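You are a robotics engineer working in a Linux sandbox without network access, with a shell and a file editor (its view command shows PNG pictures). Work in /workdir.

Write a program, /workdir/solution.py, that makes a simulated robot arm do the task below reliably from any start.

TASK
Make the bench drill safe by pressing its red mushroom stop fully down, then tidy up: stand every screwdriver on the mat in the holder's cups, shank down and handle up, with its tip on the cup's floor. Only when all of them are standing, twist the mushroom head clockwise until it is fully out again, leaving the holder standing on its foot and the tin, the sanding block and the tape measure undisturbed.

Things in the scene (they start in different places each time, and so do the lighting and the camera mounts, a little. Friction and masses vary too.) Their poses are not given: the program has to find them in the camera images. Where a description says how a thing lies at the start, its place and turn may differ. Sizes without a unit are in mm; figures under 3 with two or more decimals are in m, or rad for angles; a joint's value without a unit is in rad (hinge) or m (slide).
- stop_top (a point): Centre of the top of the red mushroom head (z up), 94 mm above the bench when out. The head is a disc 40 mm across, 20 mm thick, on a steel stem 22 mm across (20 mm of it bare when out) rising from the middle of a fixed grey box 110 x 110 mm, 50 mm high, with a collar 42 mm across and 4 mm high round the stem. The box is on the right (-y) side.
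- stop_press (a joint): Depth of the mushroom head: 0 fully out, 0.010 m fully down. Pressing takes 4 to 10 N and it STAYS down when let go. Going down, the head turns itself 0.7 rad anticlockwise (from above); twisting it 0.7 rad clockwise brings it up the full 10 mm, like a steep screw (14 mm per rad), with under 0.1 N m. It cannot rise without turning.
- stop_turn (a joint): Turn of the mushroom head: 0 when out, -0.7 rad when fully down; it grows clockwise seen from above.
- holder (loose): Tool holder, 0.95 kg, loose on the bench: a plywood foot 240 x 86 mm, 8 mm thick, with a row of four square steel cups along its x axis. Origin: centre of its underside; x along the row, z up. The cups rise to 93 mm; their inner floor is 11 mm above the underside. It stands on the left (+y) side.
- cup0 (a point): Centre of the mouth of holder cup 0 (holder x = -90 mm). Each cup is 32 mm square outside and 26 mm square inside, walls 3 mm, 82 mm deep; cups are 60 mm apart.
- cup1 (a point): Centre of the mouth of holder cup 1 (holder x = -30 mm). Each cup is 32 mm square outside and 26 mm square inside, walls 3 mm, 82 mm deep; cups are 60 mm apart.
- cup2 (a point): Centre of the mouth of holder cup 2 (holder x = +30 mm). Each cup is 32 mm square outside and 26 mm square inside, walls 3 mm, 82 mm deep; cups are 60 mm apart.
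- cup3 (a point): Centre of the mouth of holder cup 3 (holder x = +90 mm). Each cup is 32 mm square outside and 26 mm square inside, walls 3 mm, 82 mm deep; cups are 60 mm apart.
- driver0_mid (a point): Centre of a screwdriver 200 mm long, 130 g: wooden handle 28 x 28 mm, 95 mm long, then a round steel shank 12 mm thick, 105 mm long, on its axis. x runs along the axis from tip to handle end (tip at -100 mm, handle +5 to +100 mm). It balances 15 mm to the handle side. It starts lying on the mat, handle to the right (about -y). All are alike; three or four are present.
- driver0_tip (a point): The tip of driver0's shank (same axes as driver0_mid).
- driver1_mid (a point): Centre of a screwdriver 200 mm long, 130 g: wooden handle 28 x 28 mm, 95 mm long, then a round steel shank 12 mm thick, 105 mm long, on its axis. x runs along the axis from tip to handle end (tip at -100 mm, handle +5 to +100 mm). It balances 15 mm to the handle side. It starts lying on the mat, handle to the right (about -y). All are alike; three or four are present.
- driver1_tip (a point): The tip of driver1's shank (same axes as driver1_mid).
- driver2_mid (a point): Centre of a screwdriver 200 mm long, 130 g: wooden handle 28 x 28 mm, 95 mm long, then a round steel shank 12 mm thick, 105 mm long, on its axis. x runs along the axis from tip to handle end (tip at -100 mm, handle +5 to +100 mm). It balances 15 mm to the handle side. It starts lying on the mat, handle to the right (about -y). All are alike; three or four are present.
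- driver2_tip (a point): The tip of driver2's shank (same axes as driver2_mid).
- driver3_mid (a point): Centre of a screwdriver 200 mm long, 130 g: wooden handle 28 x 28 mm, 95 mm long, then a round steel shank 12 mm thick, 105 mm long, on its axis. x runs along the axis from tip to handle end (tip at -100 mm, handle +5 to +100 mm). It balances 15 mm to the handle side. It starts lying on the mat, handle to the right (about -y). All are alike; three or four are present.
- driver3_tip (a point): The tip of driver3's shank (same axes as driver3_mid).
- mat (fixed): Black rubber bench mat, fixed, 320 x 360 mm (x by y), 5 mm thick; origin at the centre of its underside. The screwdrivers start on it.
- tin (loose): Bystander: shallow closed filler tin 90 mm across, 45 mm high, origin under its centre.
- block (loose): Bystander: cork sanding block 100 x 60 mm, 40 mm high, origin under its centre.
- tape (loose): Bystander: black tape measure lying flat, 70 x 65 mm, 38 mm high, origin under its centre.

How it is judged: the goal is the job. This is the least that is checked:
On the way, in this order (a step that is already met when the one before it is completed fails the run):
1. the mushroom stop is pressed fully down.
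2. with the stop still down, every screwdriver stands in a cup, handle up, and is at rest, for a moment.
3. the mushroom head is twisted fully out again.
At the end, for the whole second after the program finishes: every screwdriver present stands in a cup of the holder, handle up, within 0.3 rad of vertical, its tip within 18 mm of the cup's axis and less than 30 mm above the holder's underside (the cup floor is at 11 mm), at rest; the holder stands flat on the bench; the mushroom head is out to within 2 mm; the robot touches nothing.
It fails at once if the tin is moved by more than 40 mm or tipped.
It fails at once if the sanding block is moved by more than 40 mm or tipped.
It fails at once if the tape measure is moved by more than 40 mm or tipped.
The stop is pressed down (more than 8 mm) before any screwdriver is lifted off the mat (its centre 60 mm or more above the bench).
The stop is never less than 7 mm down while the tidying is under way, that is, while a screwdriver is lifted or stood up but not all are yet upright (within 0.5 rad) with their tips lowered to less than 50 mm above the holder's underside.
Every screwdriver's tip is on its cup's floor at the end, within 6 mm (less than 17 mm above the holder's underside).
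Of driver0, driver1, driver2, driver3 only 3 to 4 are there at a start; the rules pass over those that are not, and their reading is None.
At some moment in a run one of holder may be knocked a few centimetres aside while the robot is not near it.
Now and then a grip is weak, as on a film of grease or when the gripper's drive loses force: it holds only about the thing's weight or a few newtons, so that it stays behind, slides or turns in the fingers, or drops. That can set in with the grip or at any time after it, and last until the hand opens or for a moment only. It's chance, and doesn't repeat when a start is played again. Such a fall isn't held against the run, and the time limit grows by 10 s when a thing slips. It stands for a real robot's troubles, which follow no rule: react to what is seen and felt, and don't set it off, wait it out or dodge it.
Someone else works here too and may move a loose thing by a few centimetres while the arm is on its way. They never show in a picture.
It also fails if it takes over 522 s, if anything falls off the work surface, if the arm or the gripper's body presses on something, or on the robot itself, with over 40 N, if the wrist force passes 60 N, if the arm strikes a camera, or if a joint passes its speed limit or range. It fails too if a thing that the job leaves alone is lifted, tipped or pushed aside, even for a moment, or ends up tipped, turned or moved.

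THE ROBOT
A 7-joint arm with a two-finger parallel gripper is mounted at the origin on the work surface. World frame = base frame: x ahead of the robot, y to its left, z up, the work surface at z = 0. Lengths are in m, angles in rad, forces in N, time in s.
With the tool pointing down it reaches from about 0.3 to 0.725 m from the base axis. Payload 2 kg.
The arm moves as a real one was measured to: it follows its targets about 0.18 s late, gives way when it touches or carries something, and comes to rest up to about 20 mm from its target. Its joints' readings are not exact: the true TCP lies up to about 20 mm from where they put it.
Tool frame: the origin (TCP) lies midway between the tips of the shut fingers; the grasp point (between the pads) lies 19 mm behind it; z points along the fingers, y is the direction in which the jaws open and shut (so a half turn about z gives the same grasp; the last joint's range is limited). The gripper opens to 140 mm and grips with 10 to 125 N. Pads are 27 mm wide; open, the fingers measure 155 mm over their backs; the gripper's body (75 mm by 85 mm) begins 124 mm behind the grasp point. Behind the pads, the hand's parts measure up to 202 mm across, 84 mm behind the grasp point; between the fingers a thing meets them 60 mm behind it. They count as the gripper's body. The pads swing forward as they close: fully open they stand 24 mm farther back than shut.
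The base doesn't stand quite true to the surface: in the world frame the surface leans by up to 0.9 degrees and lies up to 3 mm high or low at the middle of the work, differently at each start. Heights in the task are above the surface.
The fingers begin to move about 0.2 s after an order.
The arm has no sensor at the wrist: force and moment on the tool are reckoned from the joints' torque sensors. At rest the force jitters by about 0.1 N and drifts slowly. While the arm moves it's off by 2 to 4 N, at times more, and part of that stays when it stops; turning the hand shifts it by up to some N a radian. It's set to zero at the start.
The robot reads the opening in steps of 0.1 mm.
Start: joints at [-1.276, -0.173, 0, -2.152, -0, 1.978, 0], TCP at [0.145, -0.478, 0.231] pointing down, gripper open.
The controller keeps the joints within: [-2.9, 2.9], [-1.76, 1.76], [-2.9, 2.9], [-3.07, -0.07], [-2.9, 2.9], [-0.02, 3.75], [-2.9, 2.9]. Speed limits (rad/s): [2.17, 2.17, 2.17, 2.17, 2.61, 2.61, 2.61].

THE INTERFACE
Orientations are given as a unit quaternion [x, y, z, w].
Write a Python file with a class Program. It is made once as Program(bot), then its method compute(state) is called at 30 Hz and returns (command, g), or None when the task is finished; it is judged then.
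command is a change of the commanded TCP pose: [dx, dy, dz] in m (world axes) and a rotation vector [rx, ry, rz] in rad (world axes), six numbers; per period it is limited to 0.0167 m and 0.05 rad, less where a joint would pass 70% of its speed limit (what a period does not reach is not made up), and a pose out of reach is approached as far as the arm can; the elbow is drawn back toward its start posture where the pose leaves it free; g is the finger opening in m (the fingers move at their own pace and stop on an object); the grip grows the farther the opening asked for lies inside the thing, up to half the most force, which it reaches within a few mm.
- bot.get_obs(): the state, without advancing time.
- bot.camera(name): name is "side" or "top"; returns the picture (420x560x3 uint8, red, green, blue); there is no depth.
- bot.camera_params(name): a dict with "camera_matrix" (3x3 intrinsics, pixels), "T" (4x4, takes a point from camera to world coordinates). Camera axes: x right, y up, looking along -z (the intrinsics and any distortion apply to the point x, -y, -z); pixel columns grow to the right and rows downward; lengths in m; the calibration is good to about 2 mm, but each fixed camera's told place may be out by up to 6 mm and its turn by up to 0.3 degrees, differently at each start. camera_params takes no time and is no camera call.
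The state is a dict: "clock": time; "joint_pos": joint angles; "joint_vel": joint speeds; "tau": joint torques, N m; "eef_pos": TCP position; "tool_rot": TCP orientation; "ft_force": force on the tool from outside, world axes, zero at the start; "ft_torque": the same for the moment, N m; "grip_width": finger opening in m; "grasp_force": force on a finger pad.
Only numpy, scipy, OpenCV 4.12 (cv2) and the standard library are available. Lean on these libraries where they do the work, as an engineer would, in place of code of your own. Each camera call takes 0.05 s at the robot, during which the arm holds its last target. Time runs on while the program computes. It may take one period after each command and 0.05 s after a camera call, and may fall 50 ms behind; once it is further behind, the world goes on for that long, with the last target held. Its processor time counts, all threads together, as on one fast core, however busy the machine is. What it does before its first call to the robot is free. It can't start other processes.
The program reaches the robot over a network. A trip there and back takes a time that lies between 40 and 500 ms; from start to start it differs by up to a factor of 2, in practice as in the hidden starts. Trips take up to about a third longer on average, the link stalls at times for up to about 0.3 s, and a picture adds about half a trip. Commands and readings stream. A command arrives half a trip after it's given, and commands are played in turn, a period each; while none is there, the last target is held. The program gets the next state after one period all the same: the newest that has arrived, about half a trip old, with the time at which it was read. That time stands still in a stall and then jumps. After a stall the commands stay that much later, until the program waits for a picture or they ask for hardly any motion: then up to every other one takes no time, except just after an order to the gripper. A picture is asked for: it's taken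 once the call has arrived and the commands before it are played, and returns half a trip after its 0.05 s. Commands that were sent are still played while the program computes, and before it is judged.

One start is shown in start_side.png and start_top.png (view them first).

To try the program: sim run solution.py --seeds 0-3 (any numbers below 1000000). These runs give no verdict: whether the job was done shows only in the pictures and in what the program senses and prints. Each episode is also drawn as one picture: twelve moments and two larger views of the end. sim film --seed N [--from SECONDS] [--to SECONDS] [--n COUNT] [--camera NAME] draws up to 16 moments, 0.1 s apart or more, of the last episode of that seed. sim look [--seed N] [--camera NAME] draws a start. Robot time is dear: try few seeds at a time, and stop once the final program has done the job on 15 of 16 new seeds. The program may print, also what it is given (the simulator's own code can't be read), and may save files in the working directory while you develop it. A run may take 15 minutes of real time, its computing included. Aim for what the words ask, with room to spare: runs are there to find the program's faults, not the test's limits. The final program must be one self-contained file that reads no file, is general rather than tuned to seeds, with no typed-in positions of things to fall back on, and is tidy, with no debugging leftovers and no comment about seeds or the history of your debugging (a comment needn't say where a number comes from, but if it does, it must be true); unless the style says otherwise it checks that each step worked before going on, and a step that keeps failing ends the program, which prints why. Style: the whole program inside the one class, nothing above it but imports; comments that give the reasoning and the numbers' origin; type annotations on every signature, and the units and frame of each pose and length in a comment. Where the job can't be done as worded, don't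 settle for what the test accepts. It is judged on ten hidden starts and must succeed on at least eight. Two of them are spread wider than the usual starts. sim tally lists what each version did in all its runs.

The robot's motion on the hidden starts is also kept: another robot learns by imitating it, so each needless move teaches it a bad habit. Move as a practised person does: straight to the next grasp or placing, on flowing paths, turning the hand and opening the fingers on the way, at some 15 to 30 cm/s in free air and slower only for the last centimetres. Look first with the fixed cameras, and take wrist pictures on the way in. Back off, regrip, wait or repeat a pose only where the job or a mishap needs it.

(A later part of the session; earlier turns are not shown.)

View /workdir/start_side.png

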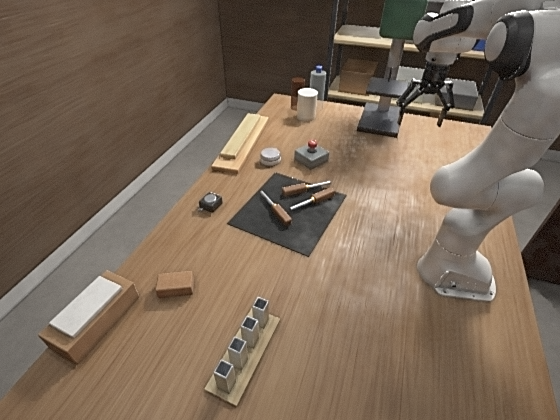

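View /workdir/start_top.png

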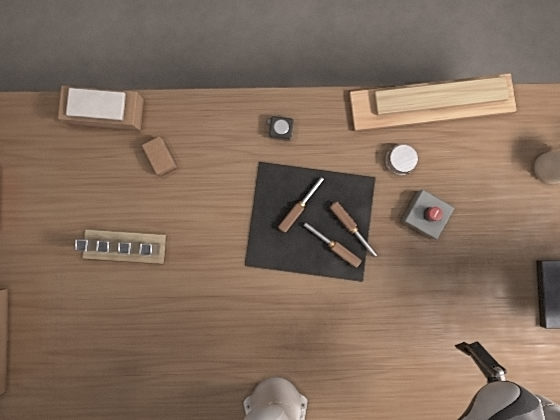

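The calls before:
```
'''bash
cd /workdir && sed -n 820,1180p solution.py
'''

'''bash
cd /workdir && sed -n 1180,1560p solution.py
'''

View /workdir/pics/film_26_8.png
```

```text

        If the screwdriver in the hand is lost, the arm comes to a smooth stop where it is.
        """
        moves = self.between(path[:-1], path[1:])
        # The start is slow, or the lagging arm would cut the corner before it is clear of things.
        # Turning and the joints are kept to about 1.1 rad/s, well below where commands are cut.
        speeds = speed * (0.55 + 0.45 * self.ease(np.linalg.norm(path[1:, :3, 3] - path[0, :3, 3], axis=1) / 0.12))
        times = np.linalg.norm([np.linalg.norm(moves[:, :3], axis=1) / speeds,
                                np.linalg.norm(moves[:, 3:], axis=1) / 1.2,
                                np.abs(np.diff(joints, axis=0)).max(axis=1) / 1.2], ord=6, axis=0)
        clock = np.concatenate([[0.0], np.cumsum(times + 1e-6)])
        ticks = np.arange(1, int(clock[-1] / self.PERIOD) + 14)
        pace = self.ease(ticks / 12) * self.ease(ticks[::-1] / 15)
        now, braking = 0.0, 0
        for stride in pace / pace.sum() * clock[-1]:
            braking += self.dropped()
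            if braking >= 10:
                return
            now += stride * (1 - self.ease(braking / 10))
            at = np.interp(now, clock, np.arange(len(path)))
            i = min(int(at), len(moves) - 1)
            yield self.step(self.moved(path[i], *(moves[i] * (at - i)).reshape(2, 3)))

    def shift(self, offset: np.ndarray) -> Action:
        """Move the tool straight by an offset (m, world axes)."""
        yield from self.follow(np.array([self.goal, self.moved(self.goal, offset)]), np.zeros((2, 7)), 0.2)

    def travel(self, target: np.ndarray, way_in: np.ndarray, opening: float | None = None) -> Action:
        """Go to a tool pose in one arc, setting the fingers' opening (m) once they are clear.

        The hand first backs straight out by self.way_out (m, world axes), which blends into a Bezier
        curve whose last control point lies at way_in from the target. It turns as it would if the
        joints went straight there, which keeps the wrist off its limits. Of a few such arcs, the
        shortest that keeps its distances is taken.
        """
        stations = np.linspace(0, 1, 41)[:, None]
        backing = 1 - (1 - stations / 0.3).clip(min=0) ** 2
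        u = ((stations - 0.15) / 0.85).clip(min=0) ** 1.6 if self.way_out.any() else stations
        joints = self.q + self.ease(u / 0.96) * (self.solve(target[None])[0][0] - self.q)
        frames = self.links(joints)
        path = self.moved(frames[:, 7], 0.0, self.ease(u) * self.between(frames[-1, 7], target)[3:])
        start, end = self.goal[:3, 3], target[:3, 3]
        centres, radii = self.robot_balls(joints)
        centres, wrist = centres - path[:, None, :3, 3], frames[:, 4, :3, 3] - path[:, :3, 3]

        # Arcs rise more or less. They may bend toward the base, or at the end nearer the holder
        # swing round the standing handles on the empty cups' side.
        holder, clear = self.pose("holder")[:3, 3], start + self.way_out
        nearer = np.eye(2)[int(np.linalg.norm(start - holder) > np.linalg.norm(end - holder))]
        bends = [np.zeros((2, 3)), -0.25 * np.array([clear, end]) * [1, 1, 0]]
        bends += [swing * np.outer(nearer, self.toward_empty()) for swing in (0.1, 0.2) if self.filled]
        rises = [np.outer(pair, self.UP) for pair in itertools.product((0.0, 0.05, 0.1, 0.18), repeat=2)]
        controls = np.array([bend + rise for bend in bends for rise in rises]) + [clear + 0.15 * (end - clear), end + way_in]
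        first, second = controls[:, :1], controls[:, 1:]
        arcs = ((1 - u) ** 3 * clear + 3 * (1 - u) ** 2 * u * first + 3 * (1 - u) * u ** 2 * second + u ** 3 * end
                - (1 - backing) * self.way_out)
        balls = centres + arcs[:, :, None]
        gaps = self.gaps(balls, radii, self.filled, clutter=True)
        # The ends may be close to things; away from them the distance asked for grows to 45 mm.
        wanted = np.minimum(*(gaps[:, i, None] + 0.3 * np.linalg.norm(balls - balls[:, i, None], axis=3)[..., None]
                              for i in (0, -1))).clip(max=0.045)
        # Wrist to shoulder: beyond 0.685 m the elbow is nearly straight, within 0.33 m nearly folded.
        stretch = np.linalg.norm(wrist + arcs - frames[0, 1, :3, 3], axis=2)
        overstretch = np.maximum(stretch - max(0.685, *stretch[0, [0, -1]]), min(0.33, *stretch[0, [0, -1]]) - stretch)
        cost = (np.linalg.norm(np.diff(arcs, axis=1), axis=2).sum(axis=1) + 40 * overstretch.max(axis=1).clip(min=0)
                + 12 * ((wanted - gaps).max(axis=(1, 2, 3)) - 0.005).clip(min=0))
        path[:, :3, 3] = arcs[np.argmin(cost)]
        for _ in range(3):  # the joint angles along the chosen arc, which set its pace
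            frames = self.links(joints)
            inverse = np.linalg.pinv(self.jacobian(frames, frames[:, 7, :3, 3]), rcond=0.02)
            joints = joints + (inverse @ self.between(frames[:, 7], path)[..., None])[..., 0].clip(-0.4, 0.4)
        self.way_out = np.zeros(3)
        for command in self.follow(path, joints):
            if opening is not None and np.linalg.norm(self.goal[:3, 3] - start) >= min(0.11, np.linalg.norm(end - start) / 2):
                self.grip = opening
            yield command

    def approach(self, target: np.ndarray, axis: np.ndarray, point: np.ndarray, gate: float,
                 tolerance: float, guard: float = np.inf, final: np.ndarray | None = None) -> Action:
        """Come down along an axis (world, pointing back) onto a tool pose; return if it got there.

        The point (m, tool frame) must be seen on the line, within a tolerance (m), before it passes
        the gate (m short of the target). Until it is seen nearer than guard (m), the goal stays
        within 30 mm of it, which limits the force on an obstacle to about 14 N. The speeds are
        such that the news arrives in time, so the arm stops only if something is wrong. If a final
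        pose is given, the tool eases over to it in the last 60 mm.
        """
        end = self.place(target, point)
        error = self.place(self.goal, point) - end
        left, turn = error @ axis, self.between(target, self.goal)[3:]
        aside = error - left * axis
        aligning = 7 + 250 * np.linalg.norm(aside) + 30 * np.linalg.norm(turn)  # periods
        gliding = max(left - gate, 0.0) / ((aligning + self.lag + 3) * self.PERIOD)  # m/s
        easing = np.zeros((2, 3)) if final is None else self.between(target, final).reshape(2, 3)
        aligned, speed, stuck = False, 0.0, 0
        for n in itertools.count(1):
            error = self.place(self.pose("hand"), point) - end
            seen = error @ axis
            aligned |= n > aligning and (np.linalg.norm(error - seen * axis) < tolerance or n > aligning + 100)
            floor, limit = (0.0, 0.1) if aligned else (gate, gliding)
            if aligned and seen > guard:
                floor, limit = seen - 0.03, 0.026 / (self.lag * self.PERIOD)
            room = max(left - max(floor, 0.0), 0.0)
            speed = min(speed + 0.01, limit, np.sqrt(0.6 * room))  # 0.3 m/s2 either way
            left -= min(speed * self.PERIOD, room)
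            fade = 1 - self.ease(n / aligning)
            goal = self.moved(target, 0.0, fade * turn)
            goal[:3, 3] += end + left * axis + fade * aside - self.place(goal, point)
            goal = self.moved(goal, *(easing * self.ease(1 - left / 0.06)))
            # In contact the trim would only wind up.
            yield self.step(goal, point if guard == np.inf or left > gate - 0.008 else None)
            stuck = stuck + 1 if aligned and speed < 0.01 else 0
            # The force reading is up to 8 N out, so over 24 N is more than any intended touch.
            if self.dropped() or stuck > self.lag + 10 or np.linalg.norm(self.state["ft_force"]) > 24:
                return False
            if aligned and left <= 0.0:
                return True

    # ------------------------------------------------------------------ choosing poses

    def solve(self, poses: np.ndarray) -> tuple[np.ndarray, np.ndarray]:
        """Joint angles for tool poses, and for each a cost that rises near the arm's limits."""
        bearing = np.arctan2(poses[:, 1, 3], poses[:, 0, 3])
        q = np.tile([0.0, 0.0, 0.0, -2.2, 0.0, 2.2, 0.0], (len(poses), 1))
        q[:, 0], q[:, 6] = bearing, bearing - np.arctan2(poses[:, 0, 1], -poses[:, 1, 1])
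        for n in range(14):
            frames = self.links(q)
            error = self.between(frames[:, 7], poses)[..., None]
            jacobian = self.jacobian(frames, frames[:, 7, :3, 3])
            turned = np.swapaxes(jacobian, 1, 2)
            pull = ((8 if n < 10 else 0) * self.POSTURE_PULL * (self.POSTURE - q))[..., None]
            change = pull + turned @ np.linalg.solve(jacobian @ turned + 2e-4 * np.eye(6), error - jacobian @ pull)
            q += change[..., 0] / np.maximum(1.0, np.abs(change).max(axis=1) / 0.35)
        q[:, 6] = (q[:, 6] + np.pi) % (2 * np.pi) - np.pi
        # Comfortable ranges: short of the limits, of full stretch, and of the hand lining up with
        # the forearm (joint 6 near pi), where the controller flips the wrist.
        low = np.array([-2.4, -1.2, -1.0, -2.7, -1.4, 0.9, -2.3])
        high = np.array([2.4, 1.3, 1.0, -1.2, 1.4, 2.6, 2.3])
        strain = 25 * np.sum((q - np.clip(q, low, high)) ** 2, axis=1)
        return q, strain + 50 * (np.abs(error).max(axis=(1, 2)) > 0.003)

    @staticmethod
    def effort(start: np.ndarray, end: np.ndarray) -> np.ndarray:
        """Cost of a move between joint angles; the light wrist joints count for less."""
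        return np.linalg.norm((end - start) * [1, 1, 1, 1, 0.6, 0.6, 0.6], axis=-1)

    def robot_balls(self, q: np.ndarray) -> tuple[np.ndarray, np.ndarray]:
        """Balls (m, world) covering the wrist, the hand and what it holds."""
        arm, arm_radii = self.arm_balls(q)
        centres, radii = self.hand_balls(q, self.AJAR)
        groups = [(arm[..., -6:, :], arm_radii[-6:]), (centres, radii)]
        if self.held is not None:
            stations = np.linspace(-0.095, 0.085, 7)
            driver = self.tool(q) @ self.in_hand(self.held)
            groups.append((self.place(driver, stations[:, None] * [1, 0, 0]), np.where(stations < 0, 0.007, 0.018)))
        return np.concatenate([c for c, _ in groups], axis=-2), np.concatenate([r for _, r in groups])

    def gaps(self, centres: np.ndarray, radii: np.ndarray, filled: Sequence[int],
             clutter: bool = False) -> np.ndarray:
        """Distances (m) from balls to the stop, the holder and the screwdrivers in filled cups.

        With clutter, the whole bench counts as covered with things as high as the bystanders.
        """
        boxes = [("stop", (0, 0, 0.025), (0.11, 0.11, 0.05)), ("stop", (0, 0, 0.07), (0.04, 0.04, 0.048)),
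                 ("holder", (0, 0, 0.046), (0.212, 0.032, 0.094))]
        boxes += [("holder", (self.CUP_X[i], 0, 0.16), (0.045, 0.055, 0.11)) for i in filled]
        boxes += [("bench", (0, 0, -0.5), (4, 4, 1.06))] * clutter
        local = {body: self.place(np.linalg.inv(self.pose(body)), centres) for body in {b[0] for b in boxes}}
        return np.stack([self.outside(local[body] - centre, size) - radii for body, centre, size in boxes], axis=-1)

    @staticmethod
    def outside(points: np.ndarray, size: Any) -> np.ndarray:
        """Signed distance (m) of points from a box centred on the origin of their frame."""
        x, y, z = (np.abs(points[..., i]) - size[i] / 2 for i in range(3))
        beyond = np.sqrt(x.clip(min=0) ** 2 + y.clip(min=0) ** 2 + z.clip(min=0) ** 2)
        return beyond + np.maximum(np.maximum(x, y), z).clip(max=0)

    def crowding(self, q: np.ndarray, filled: Sequence[int]) -> np.ndarray:
        """Cost of the hand or the wrist coming within 25 mm of a thing, or the wrist near the bench."""
        (arm, arm_radii), hand = self.arm_balls(q), self.hand_balls(q, self.AJAR)
        nearest = np.minimum(self.gaps(*hand, filled).min(axis=(1, 2)),
                             self.gaps(arm[:, -6:], arm_radii[-6:] + 0.03, filled, True).min(axis=(1, 2)))
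        return 1.2 * np.maximum(1 - nearest / 0.025, 0) ** 2

    def unseen(self, q: np.ndarray, points: np.ndarray) -> np.ndarray:
        """Share of some points (m, world) that the robot would hide, for each camera."""
        (arm, arm_radii), (hand, hand_radii) = self.arm_balls(q), self.hand_balls(q, self.AJAR)
        # The fingers themselves are thin and hide little.
        centres = np.concatenate([arm, hand[:, hand_radii > 0.023]], axis=1)
        radii = np.concatenate([arm_radii, hand_radii[hand_radii > 0.023]]) + 0.012
        return np.array([self.hidden(points, eye, centres, radii).mean(axis=-1) for eye in self.eyes])

    def hand_turns(self, yaws: Any, tilts: Any) -> np.ndarray:
        """Tool poses at the origin, fingers tilted from straight down toward a heading (rad).

        The result is indexed by heading, tilt and the two half turns that give the same grasp.
        """
        angles = [(yaw, np.pi - tilt, half) for yaw in yaws for tilt in tilts for half in (0, np.pi)]
        turns = Rotation.from_euler("ZYZ", angles).as_rotvec()
        return self.rigid(turns, 0.0).reshape(len(yaws), len(tilts), 2, 4, 4)

    def thickness(self, along: float) -> float:
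        """Thickness (m) of a screwdriver at some m along its axis."""
        return self.HANDLE if along > 0 else self.SHANK

    def grasps(self, pinch: float, tilts: np.ndarray) -> np.ndarray:
        """Tool poses, in a screwdriver's frame, that pinch it at some m along its axis.

        The fingers lean toward its tip by the tilts (rad). That shares the quarter turn between
        grasp and cup, so that the hand need not lie level there.
        """
        turns = self.hand_turns([np.pi], tilts)[0]
        turns[..., 0, 3] = pinch - (turns[..., :3, :3] @ self.PINCH)[..., 0]
        # The pads' lowest edge, 13.5 mm beside the TCP, stays 1 mm above what the handle lies on.
        turns[..., 2, 3] = (0.001 - self.HANDLE / 2 + 0.0135 * np.abs(np.sin(tilts)))[:, None]
        return turns.reshape(-1, 4, 4)

    def stood_off(self, grasps: np.ndarray) -> np.ndarray:
        """Tool poses drawn back along the fingers for the look before a grasp."""
        return grasps @ self.rigid(0.0, -self.STAND_OFF * self.UP)

    def grasp_costs(self, index: int, grasps: np.ndarray) -> tuple[np.ndarray, np.ndarray]:
        """Joint angles and costs of some grasps (its own frame) of a lying screwdriver."""
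        drivers = self.lying(np.array(self.loose))
        poses = drivers[index] @ grasps
        q, strain = self.solve(np.concatenate([poses, self.stood_off(poses)]))
        low, above = np.split(q, 2)
        top, side = self.unseen(above, self.place(drivers[index], self.SPINE))
        cost = (sum(np.split(strain, 2)) + self.crowding(low, self.filled) + self.effort(self.q, above)
                + 0.7 * top + 0.2 * side + 3 * top * side)
        fingers, radii = self.hand_balls(low, self.AJAR)
        for other in np.delete(drivers, index, axis=0):
            local = self.place(np.linalg.inv(other), fingers)
            gap = np.minimum(self.outside(local - [0.0525, 0, 0], (0.095, self.HANDLE, self.HANDLE)),
                             self.outside(local, (0.2, self.SHANK, self.SHANK))) - radii
            cost += 1.5 * (1 - gap.min(axis=1) / 0.008).clip(min=0) ** 2
        # A finger that would come down on a cup or on the stop rules a grasp out.
        return low, cost + 20 * (self.gaps(fingers, radii, ()).min(axis=(1, 2)) < 0.002)

    def toward_empty(self) -> np.ndarray:
        """Unit vector (world) along the row of cups in the order of filling."""
        return self.pose("holder")[:3, 0] * np.sign(self.order[-1] - self.order[0])

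    def standing(self, cup: int, height: float, yaws: np.ndarray, lean: float) -> np.ndarray:
        """Poses of a screwdriver in line with a cup's mouth, leaning toward the empty cups (rad).

        Its tip is at a height (m) above the foot's underside; the yaws (rad) turn it about its axis.
        """
        holder = self.pose("holder")
        upright = self.rigid(yaws[:, None] * self.UP, 0.0) @ self.rigid((0, -np.pi / 2, 0), 0.0)
        mouth = self.place(holder, np.array([self.CUP_X[cup], 0, self.CUP_MOUTH]))
        poses = self.moved(upright, mouth, np.cross(self.UP, holder[:3, 2] + lean * self.toward_empty()))
        return poses @ self.rigid(0.0, (height - self.CUP_MOUTH) * np.array([1, 0, 0]) - self.TIP)

    def placings(self, cup: int, filled: Sequence[int], holds: np.ndarray) -> tuple[np.ndarray, ...]:
        """Tool poses above a cup, joint angles and costs, indexed by hold and heading.

        A hold is the screwdriver's pose in the tool frame.
        """
        yaws = np.arange(24) * np.pi / 12
        drivers = self.standing(cup, self.HOVER, yaws, self.LEAN)
        poses = drivers @ np.linalg.inv(holds)[:, None]
        above, strain = self.solve(poses.reshape(-1, 4, 4))
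        below, strain_below = self.solve(self.moved(poses, (self.CUP_FLOOR - self.HOVER) * self.UP).reshape(-1, 4, 4))
        top, side = self.unseen(above, self.place(drivers[0], np.outer([-0.15, -0.1, -0.07, -0.04, -0.01], [1, 0, 0])))
        cost = strain + strain_below + self.crowding(below, filled) + 0.8 * top + 1.5 * side + 4 * top * side
        return poses, above.reshape(len(holds), -1, 7), cost.reshape(len(holds), -1)

    def options(self, cup: int, filled: Sequence[int]) -> list[tuple[float, int, np.ndarray]]:
        """For each lying screwdriver: the cost of standing it in a cup, its index, its best grasp.

        The grasp is by the balance point, or near the handle's end if the former is hemmed in.
        """
        grasps = np.array([self.grasps(pinch, self.TILTS) for pinch in (self.BALANCE, 0.07)])
        _, placed, place_cost = self.placings(cup, filled, np.linalg.inv(grasps[0]))
        grasps, best = grasps.reshape(-1, 4, 4), []
        for index, driver in enumerate(self.loose):
            low, cost = self.grasp_costs(index, grasps)
            onward = np.min(place_cost + self.effort(low.reshape(2, -1, 1, 7), placed), axis=2) + [[0.0], [1.5]]
            cost += onward.ravel() - 20 * driver[3]  # one that lies on another goes first
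            best.append((cost.min(), index, grasps[cost.argmin()]))
        return best

    def choose_order(self) -> None:
        """Fill the row from the end that suits the arm, with the hand always on the empty side."""
        costs = []
        for self.order in ([0, 1, 2, 3], [3, 2, 1, 0]):
            costs.append((sum(cost for cost, *_ in self.options(self.order[2], self.order[:2])), self.order))
        self.order = min(costs)[1]

    def next_cup(self) -> int:
        return next(cup for cup in self.order if cup not in self.filled)

    # ------------------------------------------------------------------ looking

    def photograph(self, cameras: Sequence[str]) -> None:
        """Take pictures, each with the joint readings that go with it."""
        self.views = []
        for name in cameras:
            image = self.bot.camera(name).astype(np.float32)
            told, self.state = self.bot.camera_params(name), self.bot.get_obs()
            self.views.append(self.View(name, image, np.array(told["camera_matrix"]), np.array(told["T"]),
                                        np.array(self.state["joint_pos"]), self.state["grip_width"]))

    def mask_robot(self) -> None:
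        self.masked = {view.name: np.dstack([view.image, self.clear_of_robot(view)]) for view in self.views}

    def survey(self) -> None:
        """The first look: find everything, and with it the cameras' errors and the bench's lean."""
        began = self.state["clock"]
        self.photograph(("top", "side"))
        # Two pictures take about three trips; a command shows after one trip and the arm's 0.18 s.
        self.lag = int(np.clip(((self.state["clock"] - began) / 2.8 + 0.25) / self.PERIOD, 9, 30))
        self.first = {view.name: view.image for view in self.views}
        self.eyes = [view.mount[:3, 3] for view in self.views]
        self.mask_robot()
        top = self.views[0]
        self.find_mat(top)
        self.find_stop(top)
        value, flat = self.find_holder(self.WORK + 0.3 * np.array([-0.3, 1.2]), 0.33, np.arange(0, np.pi, 0.1))
        if value < 0.25:
            raise self.Failure("the holder is not to be seen")
        self.reset("holder", flat, (0.006, 0.006, 0.05))
        self.refine(self.views, ["mat", "stop", "head", "holder"])
        self.refine(self.views, ["hand"])
        self.mark_out = self.mark_angle(top)
        for value, flat in self.find_drivers(top, self.x[self.SLOT["mat"]], 0.22, np.arange(0, 2 * np.pi, 0.09), 5):
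            score, driver = self.fit_lying(np.append(flat, (self.lying_height(flat), 0.0)), 0.006, 0.06)
            if value > 0.5 and score > 3.0 and self.apart(driver[None], self.loose)[0]:
                self.loose.append(driver)
        self.loose = self.loose[:4]
        self.total = len(self.loose)
        if self.total < 3:
            raise self.Failure(f"only {self.total} screwdrivers are to be seen")
        self.rebase()

    def look(self, cameras: Sequence[str] = ("top", "side"), fixed: Sequence[str] = ()) -> Action:
        """Take pictures and find the hand and the holder again, and any fixed things named."""
        yield from self.hold(5)  # for the arm to catch up with its target
        self.photograph(cameras)
        self.reset("slack", 0.0, 0.001)
        self.mask_robot()
        old, bodies = self.x[self.SLOT["holder"]].copy(), ["hand", *fixed]
        # The whole holder is some 240 outline points in one picture.
        if sum(len(self.outline("holder", view)[0]) for view in self.views) > 80:
            value, flat = self.find_holder(old, 0.09, old[2] + np.arange(-5, 6) * 0.08)
            if value < 0.15 or np.linalg.norm(flat[:2] - old[:2]) > 0.07 or abs(flat[2] - old[2]) > 0.2:
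                value, flat = self.find_holder(old, 0.16, old[2] + np.arange(-17, 18) * 0.08)
            self.reset("holder", flat if value > 0.15 else old, (0.005, 0.005, 0.04))
            bodies.append("holder")
        self.refine(self.views, bodies)
        self.mask_robot()
        self.rebase()

    def lying_height(self, flat: np.ndarray) -> float:
        """Height (m) of the axis of a screwdriver lying flat at (x, y, yaw), on or off the mat."""
        handle = flat[:2] + 0.03 * np.array([np.cos(flat[2]), np.sin(flat[2])])
        on_mat = self.place(np.linalg.inv(self.pose("mat")) @ self.pose("bench"), np.append(handle, 0.0))
        return self.HANDLE / 2 + self.MAT_TOP * bool(np.all(np.abs(on_mat[:2]) < (0.17, 0.19)))

    @staticmethod
```

```text
    @staticmethod
    def apart(drivers: np.ndarray, others: Sequence[np.ndarray]) -> np.ndarray:
        """Which of some lying screwdrivers do not lie in the very place of one of the others."""
        free = np.ones(len(drivers), bool)
        for other in others:
            offset = ((drivers[:, :2] - other[:2]) @ [1, 1j]) * np.exp(-1j * other[2])
            free &= (np.abs(offset.imag) > 0.016) | (np.abs(offset.real) > 0.15) | (np.abs(np.sin(drivers[:, 2] - other[2])) > 0.3)
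        return free

    def fit_lying(self, guess: np.ndarray, reach: float, turn: float,
                  others: Sequence[np.ndarray] = ()) -> tuple[float, np.ndarray]:
        """Evidence and place of a screwdriver within reach (m) and a turn (rad) of a lying guess."""
        step = min(reach / 2, 0.005)
        return self.fit_driver(self.lying, guess, (reach, reach, turn, 0, 0), (step, step, min(turn, 0.06), 1, 1),
                               lambda drivers: self.apart(drivers, others))

    def track_driver(self, index: int) -> bool:
        """Find a lying screwdriver again at or near its last place; return whether it is there."""
        guess, others = self.loose[index], self.loose[:index] + self.loose[index + 1:]
        score, driver = self.fit_lying(guess, 0.01, 0.04)
        # A fit that is weak, or pushed to the end of its reach, hints that it has been moved.
        if score < 2.8 or np.abs(driver - guess)[:2].max() > 0.008:
            _, rough = self.fit_lying(guess, 0.06, 0.3, others)
            score, driver = max((score + 0.2, driver), self.fit_lying(rough, 0.012, 0.04), key=lambda fit: fit[0])
        self.loose[index] = driver
        return score > 1.2

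    def track_held(self) -> float:
        """Find how the screwdriver sits in the hand; return by how much (rad) it has turned there."""
        def fit(guess: np.ndarray, reach: Any, step: Any) -> tuple[float, np.ndarray]:
            return self.fit_driver(lambda held: hand @ self.in_hand(held), guess, reach, step,
                                   lambda held: (held[:, 0] > 0) & (held[:, 0] < 0.108), new=True)

        hand, before = self.pose("hand"), self.held
        self.handles(self.filled[-2:])  # masks the neighbours
        score, self.held = fit(before, (0.004, 0.003, 0.02), (0.002, 0.0015, 0.01))
        # The grasp tells the pose well, so a slip that was not felt needs far better evidence.
        # Turn and offset are sought first, then the slide along the axis, which shows less.
        for turn in (0.3, 1.5):
            if turn < 1 or score < 1.0 or self.loosened:
                _, rough = fit(before + [0.015, 0, 0], (0.015, 0.012, turn), (0.015, 0.004, 0.035))
                rival, held = fit(np.array([0.054, *rough[1:]]), (0.054, 0.003, 0.03), (0.0035, 0.003, 0.03))
                if rival > max(0.5, (1.0 if self.loosened else 1.3) * score + 0.55):
                    score, self.held = rival, held
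        return abs(self.held[2] - before[2])

    def handles(self, cups: Sequence[int]) -> dict[int, float]:
        """Evidence for a handle above each of some cups: about 1 if it shows, under 0 if it is missing.

        Handles lean in front of each other, so each that is sure is masked for all that is fitted later.
        """
        def fit(cup: int) -> tuple[float, np.ndarray]:
            return self.fit_driver(lambda lean: self.leaning(cup, lean), np.zeros(3), (0.2, 0.2, 0.52),
                                   (0.04, 0.04, 0.52), new=True, shank=False)

        self.mask_robot()
        fits, scores = {cup: fit(cup) for cup in cups}, {}
        for cup in sorted(cups, key=lambda cup: -fits[cup][0]):
            scores[cup], lean = fit(cup) if scores and fits[cup][0] < 1.2 else fits[cup]
            if scores[cup] > 0.8:
                corners = self.place(self.leaning(cup, lean), self.box((0.0525, 0, 0), (0.1, 0.03, 0.03)))
                for view in self.views:
                    outline = cv2.convexHull(np.int32(self.project(view, corners).round()))
                    cv2.fillConvexPoly(self.masked[view.name], outline, (0.0, 0.0, 0.0, 0.0))
        return scores

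    def head_turn(self) -> float | None:
        """By how much (rad) the head's stripe shows it turned from fully out; None if it is hidden."""
        mark = self.mark_angle(self.views[0]) if self.views[0].name == "top" else None
        if mark is None or self.mark_out is None:
            return None
        return (mark - self.mark_out + 1.2) % np.pi - 1.2

    def find_fallen(self) -> list[tuple[float, np.ndarray]]:
        """Search the whole reach for screwdrivers not yet accounted for: evidence and place of each.

        One may be propped on something. The picture it is found in fixes the lines of sight to
        its two ends, and the other picture tells how high up those lines they are.
        """
        found = []
        heights = np.array(list(itertools.product(np.arange(0.006, 0.15, 0.006), repeat=2)))[..., None]
        for view in self.views:
            eye = self.place(np.linalg.inv(self.pose("bench")), self.eye(view)[:3, 3])
            for value, flat in self.find_drivers(view, self.WORK + [-0.05, 0.15], 0.45, np.arange(0, 2 * np.pi, 0.09), 8):
                level = np.append(flat, (self.lying_height(flat), 0.0))
                if value < 0.3 or not self.apart(level[None], self.loose)[0]:
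                    continue
                ends = np.append(flat[:2], 0.019) + np.outer([-0.1, 0.1], [np.cos(flat[2]), np.sin(flat[2]), 0])
                ends = ends + (eye - ends) * (heights - 0.019) / (eye[2] - 0.019)
                axis, middle = ends[:, 1] - ends[:, 0], ends.mean(axis=1)
                propped = np.column_stack([middle[:, :2], np.arctan2(axis[:, 1], axis[:, 0]), middle[:, 2],
                                           -np.arcsin(axis[:, 2] / np.linalg.norm(axis, axis=1))])
                score, level = self.fit_lying(level, 0.012, 0.08)
                rival, propped = self.fit_driver(self.lying, propped[np.argmax(self.evidence(self.lying(propped)))],
                                                 (0.008, 0.008, 0.04, 0.004, 0.04), (0.004, 0.004, 0.04, 0.004, 0.04))
                score, driver = (score, level) if score + 0.5 > rival else (rival, propped)
                # Off the mat, whatever was there from the start is no screwdriver.
                if self.lying_height(driver) < self.HANDLE / 2 + self.MAT_TOP:
                    score = self.evidence(self.lying(driver[None]), new=True)[0]
                found.append((score, driver))
        return sorted(found, key=lambda fit: -fit[0])

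    def count_up(self) -> bool:
        """Account for every screwdriver, lying or standing, in the latest look; return if that worked.

        What was known before, and is merely out of sight now, is taken to be still there.
        """
        cups = self.handles(range(4))
        self.loose = [driver for score, driver in (self.fit_lying(old, 0.006, 0.04) for old in self.loose) if score > -0.5]
        sure = sum(cups[cup] > (0.2 if cup in self.filled else 0.9) for cup in cups)
        if len(self.loose) + sure < self.total:
            for score, driver in self.find_fallen():
                if score > 2.0 and len(self.loose) + sure < self.total and self.apart(driver[None], self.loose)[0]:
                    self.loose.append(driver)
        likeliest = sorted(range(4), key=lambda cup: -cups[cup] - 0.7 * (cup in self.filled))[:self.total - len(self.loose)]
        if any(cups[cup] < (-0.2 if cup in self.filled else 0.6) for cup in likeliest):
            return False
        self.filled = sorted(likeliest, key=self.order.index)
        return True

    # ------------------------------------------------------------------ the job

    def press_stop(self) -> Action:
        """Press the head down with an edge of the shut fingertips, under which it turns freely.

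        The hand leans so that both cameras see the fingers, which finds the joints' errors.
        """
        turns = self.hand_turns(np.arange(24) * np.pi / 12, [0.35]).reshape(-1, 4, 4)
        edges = np.outer(-0.0135 * np.sign(turns[:, 2, 0]), [1, 0, 0])  # m, tool frame
        turns[:, :3, 3] = -(turns[:, :3, :3] @ edges[..., None])[..., 0]
        for push in (20.0, 27.0, 27.0):  # N; twice what the stop may take, then more
            top = self.place(self.pose("stop"), self.HEAD_TOP * self.UP)
            above = self.moved(turns, top + 0.04 * self.UP)
            q, strain = self.solve(above)
            hidden = self.unseen(q, top + np.outer([0.0, 0.04, 0.07], self.UP)).sum(axis=0)
            best = np.argmin(strain + self.effort(self.q, q) + 2 * hidden)
            yield from self.travel(above[best], 0.05 * self.UP, 0.0)
            yield from self.look(fixed=("stop", "head"))
            top = self.place(self.pose("stop"), self.HEAD_TOP * self.UP)
            touch, unloaded = self.moved(turns[best], top), self.state["ft_force"][2]
            yield from self.approach(touch, self.UP, edges[best], 0.008, 0.005)
            pressed = False
            for n in range(1, 50 + self.lag):
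                sunk = self.moved(touch, -self.HEAD_TRAVEL * self.ease(n / 15) * self.UP)
                yield self.step(sunk, push=push * self.ease(n / 20))
                # Down is where the fingers stand 10 mm lower and bear more than the stop can take.
                depth = top[2] - self.place(self.pose("hand"), edges[best])[2]
                pressed = -0.003 < depth - self.HEAD_TRAVEL < 0.01 and self.state["ft_force"][2] - unloaded > 14
                if pressed and n > 20:
                    break
            joints = self.state["joint_pos"]
            for n in range(7, -1, -1):
                yield self.step(self.goal, push=push * n / 8)
            self.way_out = 0.035 * self.UP
            if pressed:
                # The touch tells the hand's height better than the pictures do.
                self.reset("depth", self.HEAD_TRAVEL, 0.0005)
                self.measure(lambda x: (self.place(self.pose("hand", x, joints), edges[best])
                                        - self.pose("head", x)[:, :3, 3])[:, 2], 0.001)
                return
        raise self.Failure("the stop does not go down")

    def take_stock(self, looked: bool) -> Action:
        """After a mishap, find every screwdriver: from here, or else with the arm out of the way."""
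        if not looked:
            yield from self.look()
        for side in (-1, 1, -1):
            if self.count_up():
                return
            # Drawn in beside the base, the arm hides little of the bench from either camera.
            bearing = -0.75 + 0.35 * side
            clear = self.moved(self.hand_turns(np.arange(12) * np.pi / 6, [0.0])[:, 0, 0],
                               (0.4 * np.cos(bearing), 0.4 * np.sin(bearing), 0.25))
            q, strain = self.solve(clear)
            yield from self.travel(clear[np.argmin(strain + self.effort(self.q, q))], np.zeros(3))
            yield from self.look()
        if not self.count_up():
            raise self.Failure("a screwdriver is neither in a cup nor to be seen on the bench")

    def pick(self, index: int, grasp: np.ndarray) -> Action:
        """Grasp a lying screwdriver at a tool pose in its frame; return whether it is in the hand."""
        driver = self.lying(self.loose[index])
        above = self.stood_off(driver @ grasp)
        yield from self.travel(above, -0.04 * above[:3, 2], self.AJAR)
        # Once the filter has seen the hand here and at the holder, a clear top view is enough.
        hidden = self.unseen(self.q[None], self.place(driver, self.SPINE))[0, 0]
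        yield from self.look(("top",) if self.filled and hidden < 0.3 else ("top", "side"))

        turn = self.head_turn()
        if turn is not None and turn < self.HEAD_TURN - 0.14:  # less than 8 mm down
            yield from self.press_stop()
            return False
        if not self.track_driver(index):
            del self.loose[index]
            yield from self.take_stock(looked=False)
            return False

        driver = self.lying(self.loose[index])
        target = driver @ grasp
        if not (yield from self.approach(target, -target[:3, 2], self.PINCH, 0.038, 0.004)):
            self.way_out = -0.05 * target[:3, 2]
            return False
        self.grip = 0.0  # the firmest grip, and the fingers shut at once if the screwdriver is lost
        yield from self.hold(self.lag + 20, lambda: self.state["grasp_force"] > 45)
        hand = np.linalg.inv(driver) @ self.pose("hand")
        pinched = self.place(hand, self.PINCH)
        if self.state["grasp_force"] < 20 or abs(self.state["grip_width"] - self.thickness(pinched[0])) > 0.007:
            self.grip = self.AJAR
            yield from self.hold(10)
            self.way_out = -0.05 * target[:3, 2]
            return False
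        self.held = np.array([pinched[0], pinched[2] * np.sign(hand[1, 1]), np.arctan2(-hand[0, 2], hand[0, 0])])
        self.taken, self.loosened = self.loose.pop(index), False
        self.way_out = 0.07 * self.UP
        return True

    def let_go(self, way_out: np.ndarray) -> Action:
        """Open wide enough for a screwdriver to lean freely; way_out (m, world) is the retreat."""
        self.grip, self.held, self.way_out = 0.062, None, way_out
        yield from self.hold(11)  # the fingers start 0.2 s late

    def recover(self) -> Action:
        """Find the screwdriver that slipped from the hand."""
        self.loose.append(self.taken)
        if np.linalg.norm(self.pose("hand")[:2, 3] - self.taken[:2]) < 0.08:
            # It stayed behind or fell straight back, so the look before the next grasp will do.
            self.grip, self.held = self.AJAR, None
            return
        yield from self.let_go(0.04 * self.UP)
        yield from self.take_stock(looked=False)

    def in_cup(self, cup: int) -> Action:
        """Before letting go, check that the holder is still round the shank; return whether it is.

        In the cup the shank is at most 7 mm off its axis, beside it at least 22 mm. From 35 mm up
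        inside the cup, the tip simply drops to the floor.
        """
        foot = self.place(self.pose("holder"), self.box((0, 0, 0.04), (0.24, 0.086, 0.08)))
        hidden = self.unseen(self.q[None], foot)[:, 0]
        yield from self.look(("top", "side") if hidden.min() > 0.4 else (("top", "side")[np.argmin(hidden + [0.01, 0])],))
        driver = np.linalg.inv(self.pose("holder")) @ self.pose("hand") @ self.in_hand(self.held)
        offset = self.place(driver, self.TIP / 2)[:2] - (self.CUP_X[cup], 0)
        return np.abs(offset).max() < 0.014 and self.place(driver, self.TIP)[2] < self.CUP_FLOOR + 0.035

    def put(self) -> Action:
        """Stand the screwdriver in the next cup, or if it is lost on the way, find it again."""
        cup, heading, misses = self.next_cup(), None, 0
        depth = self.CUP_MOUTH - self.CUP_FLOOR + 0.003  # the soft arm takes up the last 3 mm
        # If the tip misses twice, the next tries aim a little ahead, behind and to the sides.
        nudges = 0.006 * np.array([[0, 0, 0], [0, 0, 0], [0, 0, 1], [0, 0, -1], [0, 1, 0], [0, -1, 0]])
        for _ in range(10):
            if heading is None:
                poses, q, cost = self.placings(cup, self.filled, self.in_hand(self.held)[None])
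                heading = np.argmin(cost[0] + self.effort(self.q, q[0]))
                if cost[0, heading] > self.AWKWARD:
                    yield from self.lay_down()
                    return
                yield from self.travel(poses[0, heading], 0.04 * self.UP)
            if not self.dropped():
                yield from self.look()
            if self.dropped():
                break
            if self.track_held() > 0.15:
                heading, self.way_out = None, 0.03 * self.UP
                continue
            hold = self.in_hand(self.held)
            entering, seated = (self.standing(cup, self.CUP_MOUTH - depth, np.array([heading * np.pi / 12]), lean)[0]
                                @ self.rigid(0.0, nudges[misses]) for lean in (self.LEAN, -self.LEAN))
            down = yield from self.approach(entering @ np.linalg.inv(hold), entering[:3, 0], self.place(hold, self.TIP),
                                            depth + 0.008, 0.0025, depth - 0.012, seated @ np.linalg.inv(hold))
            if down and (yield from self.in_cup(cup)) and not self.dropped():
                self.filled.append(cup)
                yield from self.let_go(-0.09 * self.goal[:3, 2])
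                return
            misses, self.loosened = misses + 1, True
            if self.dropped() or misses == len(nudges):
                break
            tip = self.place(np.linalg.inv(self.pose("holder")) @ self.goal @ hold, self.TIP)
            yield from self.shift((self.HOVER - tip[2]) * self.UP)
        if not self.dropped():
            raise self.Failure("a screwdriver does not go into its cup")
        yield from self.recover()

    def lay_down(self) -> Action:
        """Lay the screwdriver on a free part of the mat, across the arm's reach, for a better grasp."""
        mat = np.linalg.inv(self.pose("bench")) @ self.pose("mat")
        spots = self.place(mat, np.array(list(itertools.product(np.linspace(-0.09, 0.09, 7), repeat=2))) @ np.eye(2, 3))
        places = np.array([(x, y, np.arctan2(y, x) + turn, self.MAT_TOP + self.HANDLE / 2, 0.0)
                           for x, y, _ in spots for turn in (-np.pi / 2, np.pi / 2)])
        drivers = self.lying(places)
        targets = drivers @ np.linalg.inv(self.in_hand(self.held))
        q, cost = self.solve(targets)
        cost += self.effort(self.q, q) + self.crowding(q, self.filled) + 10 * np.linalg.norm(places[:, :2] - mat[:2, 3], axis=1)
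        for other in self.loose:
            apart = self.place(drivers, self.SPINE)[:, :, None] - self.place(self.lying(other), self.SPINE)
            cost += 400 * (0.06 - np.linalg.norm(apart, axis=3).min(axis=(1, 2))).clip(min=0)
        best = np.argmin(cost)
        yield from self.travel(self.moved(targets[best], 0.005 * self.UP), 0.15 * self.UP)
        if self.dropped():
            yield from self.recover()
        else:
            self.loose.append(places[best])
            yield from self.let_go(-0.06 * self.goal[:3, 2])

    def tidy_one(self) -> Action:
        """Stand up the handiest screwdriver; one that has fallen awkwardly is first moved to the mat."""
        cost, index, grasp = min(self.options(self.next_cup(), self.filled), key=lambda option: option[0])
        direct = cost < self.AWKWARD
        if not direct:
            tilts = np.linspace(-0.9, 0.9, 9)
            pinches = (self.BALANCE, 0.05, 0.08, -0.025, -0.055, -0.085)
            grasps = np.concatenate([self.grasps(pinch, tilts) for pinch in pinches])
            costs = self.grasp_costs(index, grasps)[1] + 20 * np.abs(grasps[:, 0, 3] - self.BALANCE)
            if costs.min() > 2 * self.AWKWARD:
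                raise self.Failure("a screwdriver lies where the hand cannot get at it")
            grasp = grasps[np.argmin(costs)]
        if (yield from self.pick(index, grasp)):
            yield from (self.put() if direct else self.lay_down())

    def twist_stop(self) -> Action:
        """Twist the head out, provided that all screwdrivers are seen standing; return if they are."""
        turns = self.hand_turns(np.arange(24) * np.pi / 12, [0.0])[:, 0, 0]
        twist = self.HEAD_TURN + 0.15  # rad; the arm's spring and the pads take up the excess
        for attempt in range(4):
            above = self.moved(turns, self.pose("head")[:3, 3] + 0.035 * self.UP)
            q, strain = self.solve(above)
            best = np.argmin(strain + self.effort(self.q, q) + 10 * (q[:, 6] + twist > 2.4))
            yield from self.travel(above[best], 0.05 * self.UP, 0.07)
            yield from self.look(fixed=("stop",))
            if attempt == 0 and min(self.handles(self.filled).values()) < 0.2:
                yield from self.take_stock(looked=True)
                if self.loose:
                    return False
                if np.linalg.norm(self.between(self.goal, above[best])[:3]) > 0.03:
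                    yield from self.travel(above[best], 0.05 * self.UP, 0.07)
            grasp = self.moved(turns[best], self.pose("head")[:3, 3] - 0.017 * self.UP)
            yield from self.approach(grasp, self.UP, self.PINCH, 0.022, 0.005)
            self.grip = 0.036
            yield from self.hold(self.lag + 20, lambda: self.state["grasp_force"] > 5)
            # The hand rises with the head, along its thread.
            for n in range(1, 42):
                turn = twist * self.ease(n / 36)
                rise = (self.HEAD_TRAVEL + 0.002) * min(turn / self.HEAD_TURN, 1)
                yield self.step(self.moved(grasp, rise * self.UP, -turn * self.UP))
            self.grip = 0.07
            yield from self.hold(10)
            self.reset("depth", 0.0, 0.001)

            # Withdraw to the nearest place from which the top camera sees the head's stripe.
            ways = self.rigid(np.outer(np.arange(12) * np.pi / 6, self.UP), 0.0)[:, :3, 0]
            away = np.concatenate([self.moved(np.tile(self.goal, (12, 1, 1)), reach * ways + 0.09 * self.UP,
                                              0.2 * np.cross(self.UP, ways)) for reach in (0.05, 0.12, 0.2)])
            q, strain = self.solve(away)
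            hidden = self.unseen(q, self.place(self.pose("head"), self.cylinder(0.035, 0, 0, 2)))[0]
            self.way_out = 0.06 * self.UP
            yield from self.travel(away[np.argmin(strain + self.effort(self.q, q) + 20 * hidden)], np.zeros(3))
            yield from self.look(("top",))
            turn = self.head_turn()
            # 0.14 rad is 2 mm. If the stripe cannot be made out, a second twist makes sure.
            if attempt > 0 if turn is None else turn < 0.09:
                return True
            self.reset("depth", self.HEAD_TRAVEL * (turn or 0.0) / self.HEAD_TURN, 0.001)
        raise self.Failure("the stop does not twist out")

    def job(self) -> Action:
        self.survey()
        self.choose_order()
        yield from self.press_stop()
        for _ in range(self.total + 12):  # each round takes some 15 s, so this fits the time allowed
            if self.loose:
                yield from self.tidy_one()
            elif (yield from self.twist_stop()):
                return
        raise self.Failure("too many grasps have failed")
```

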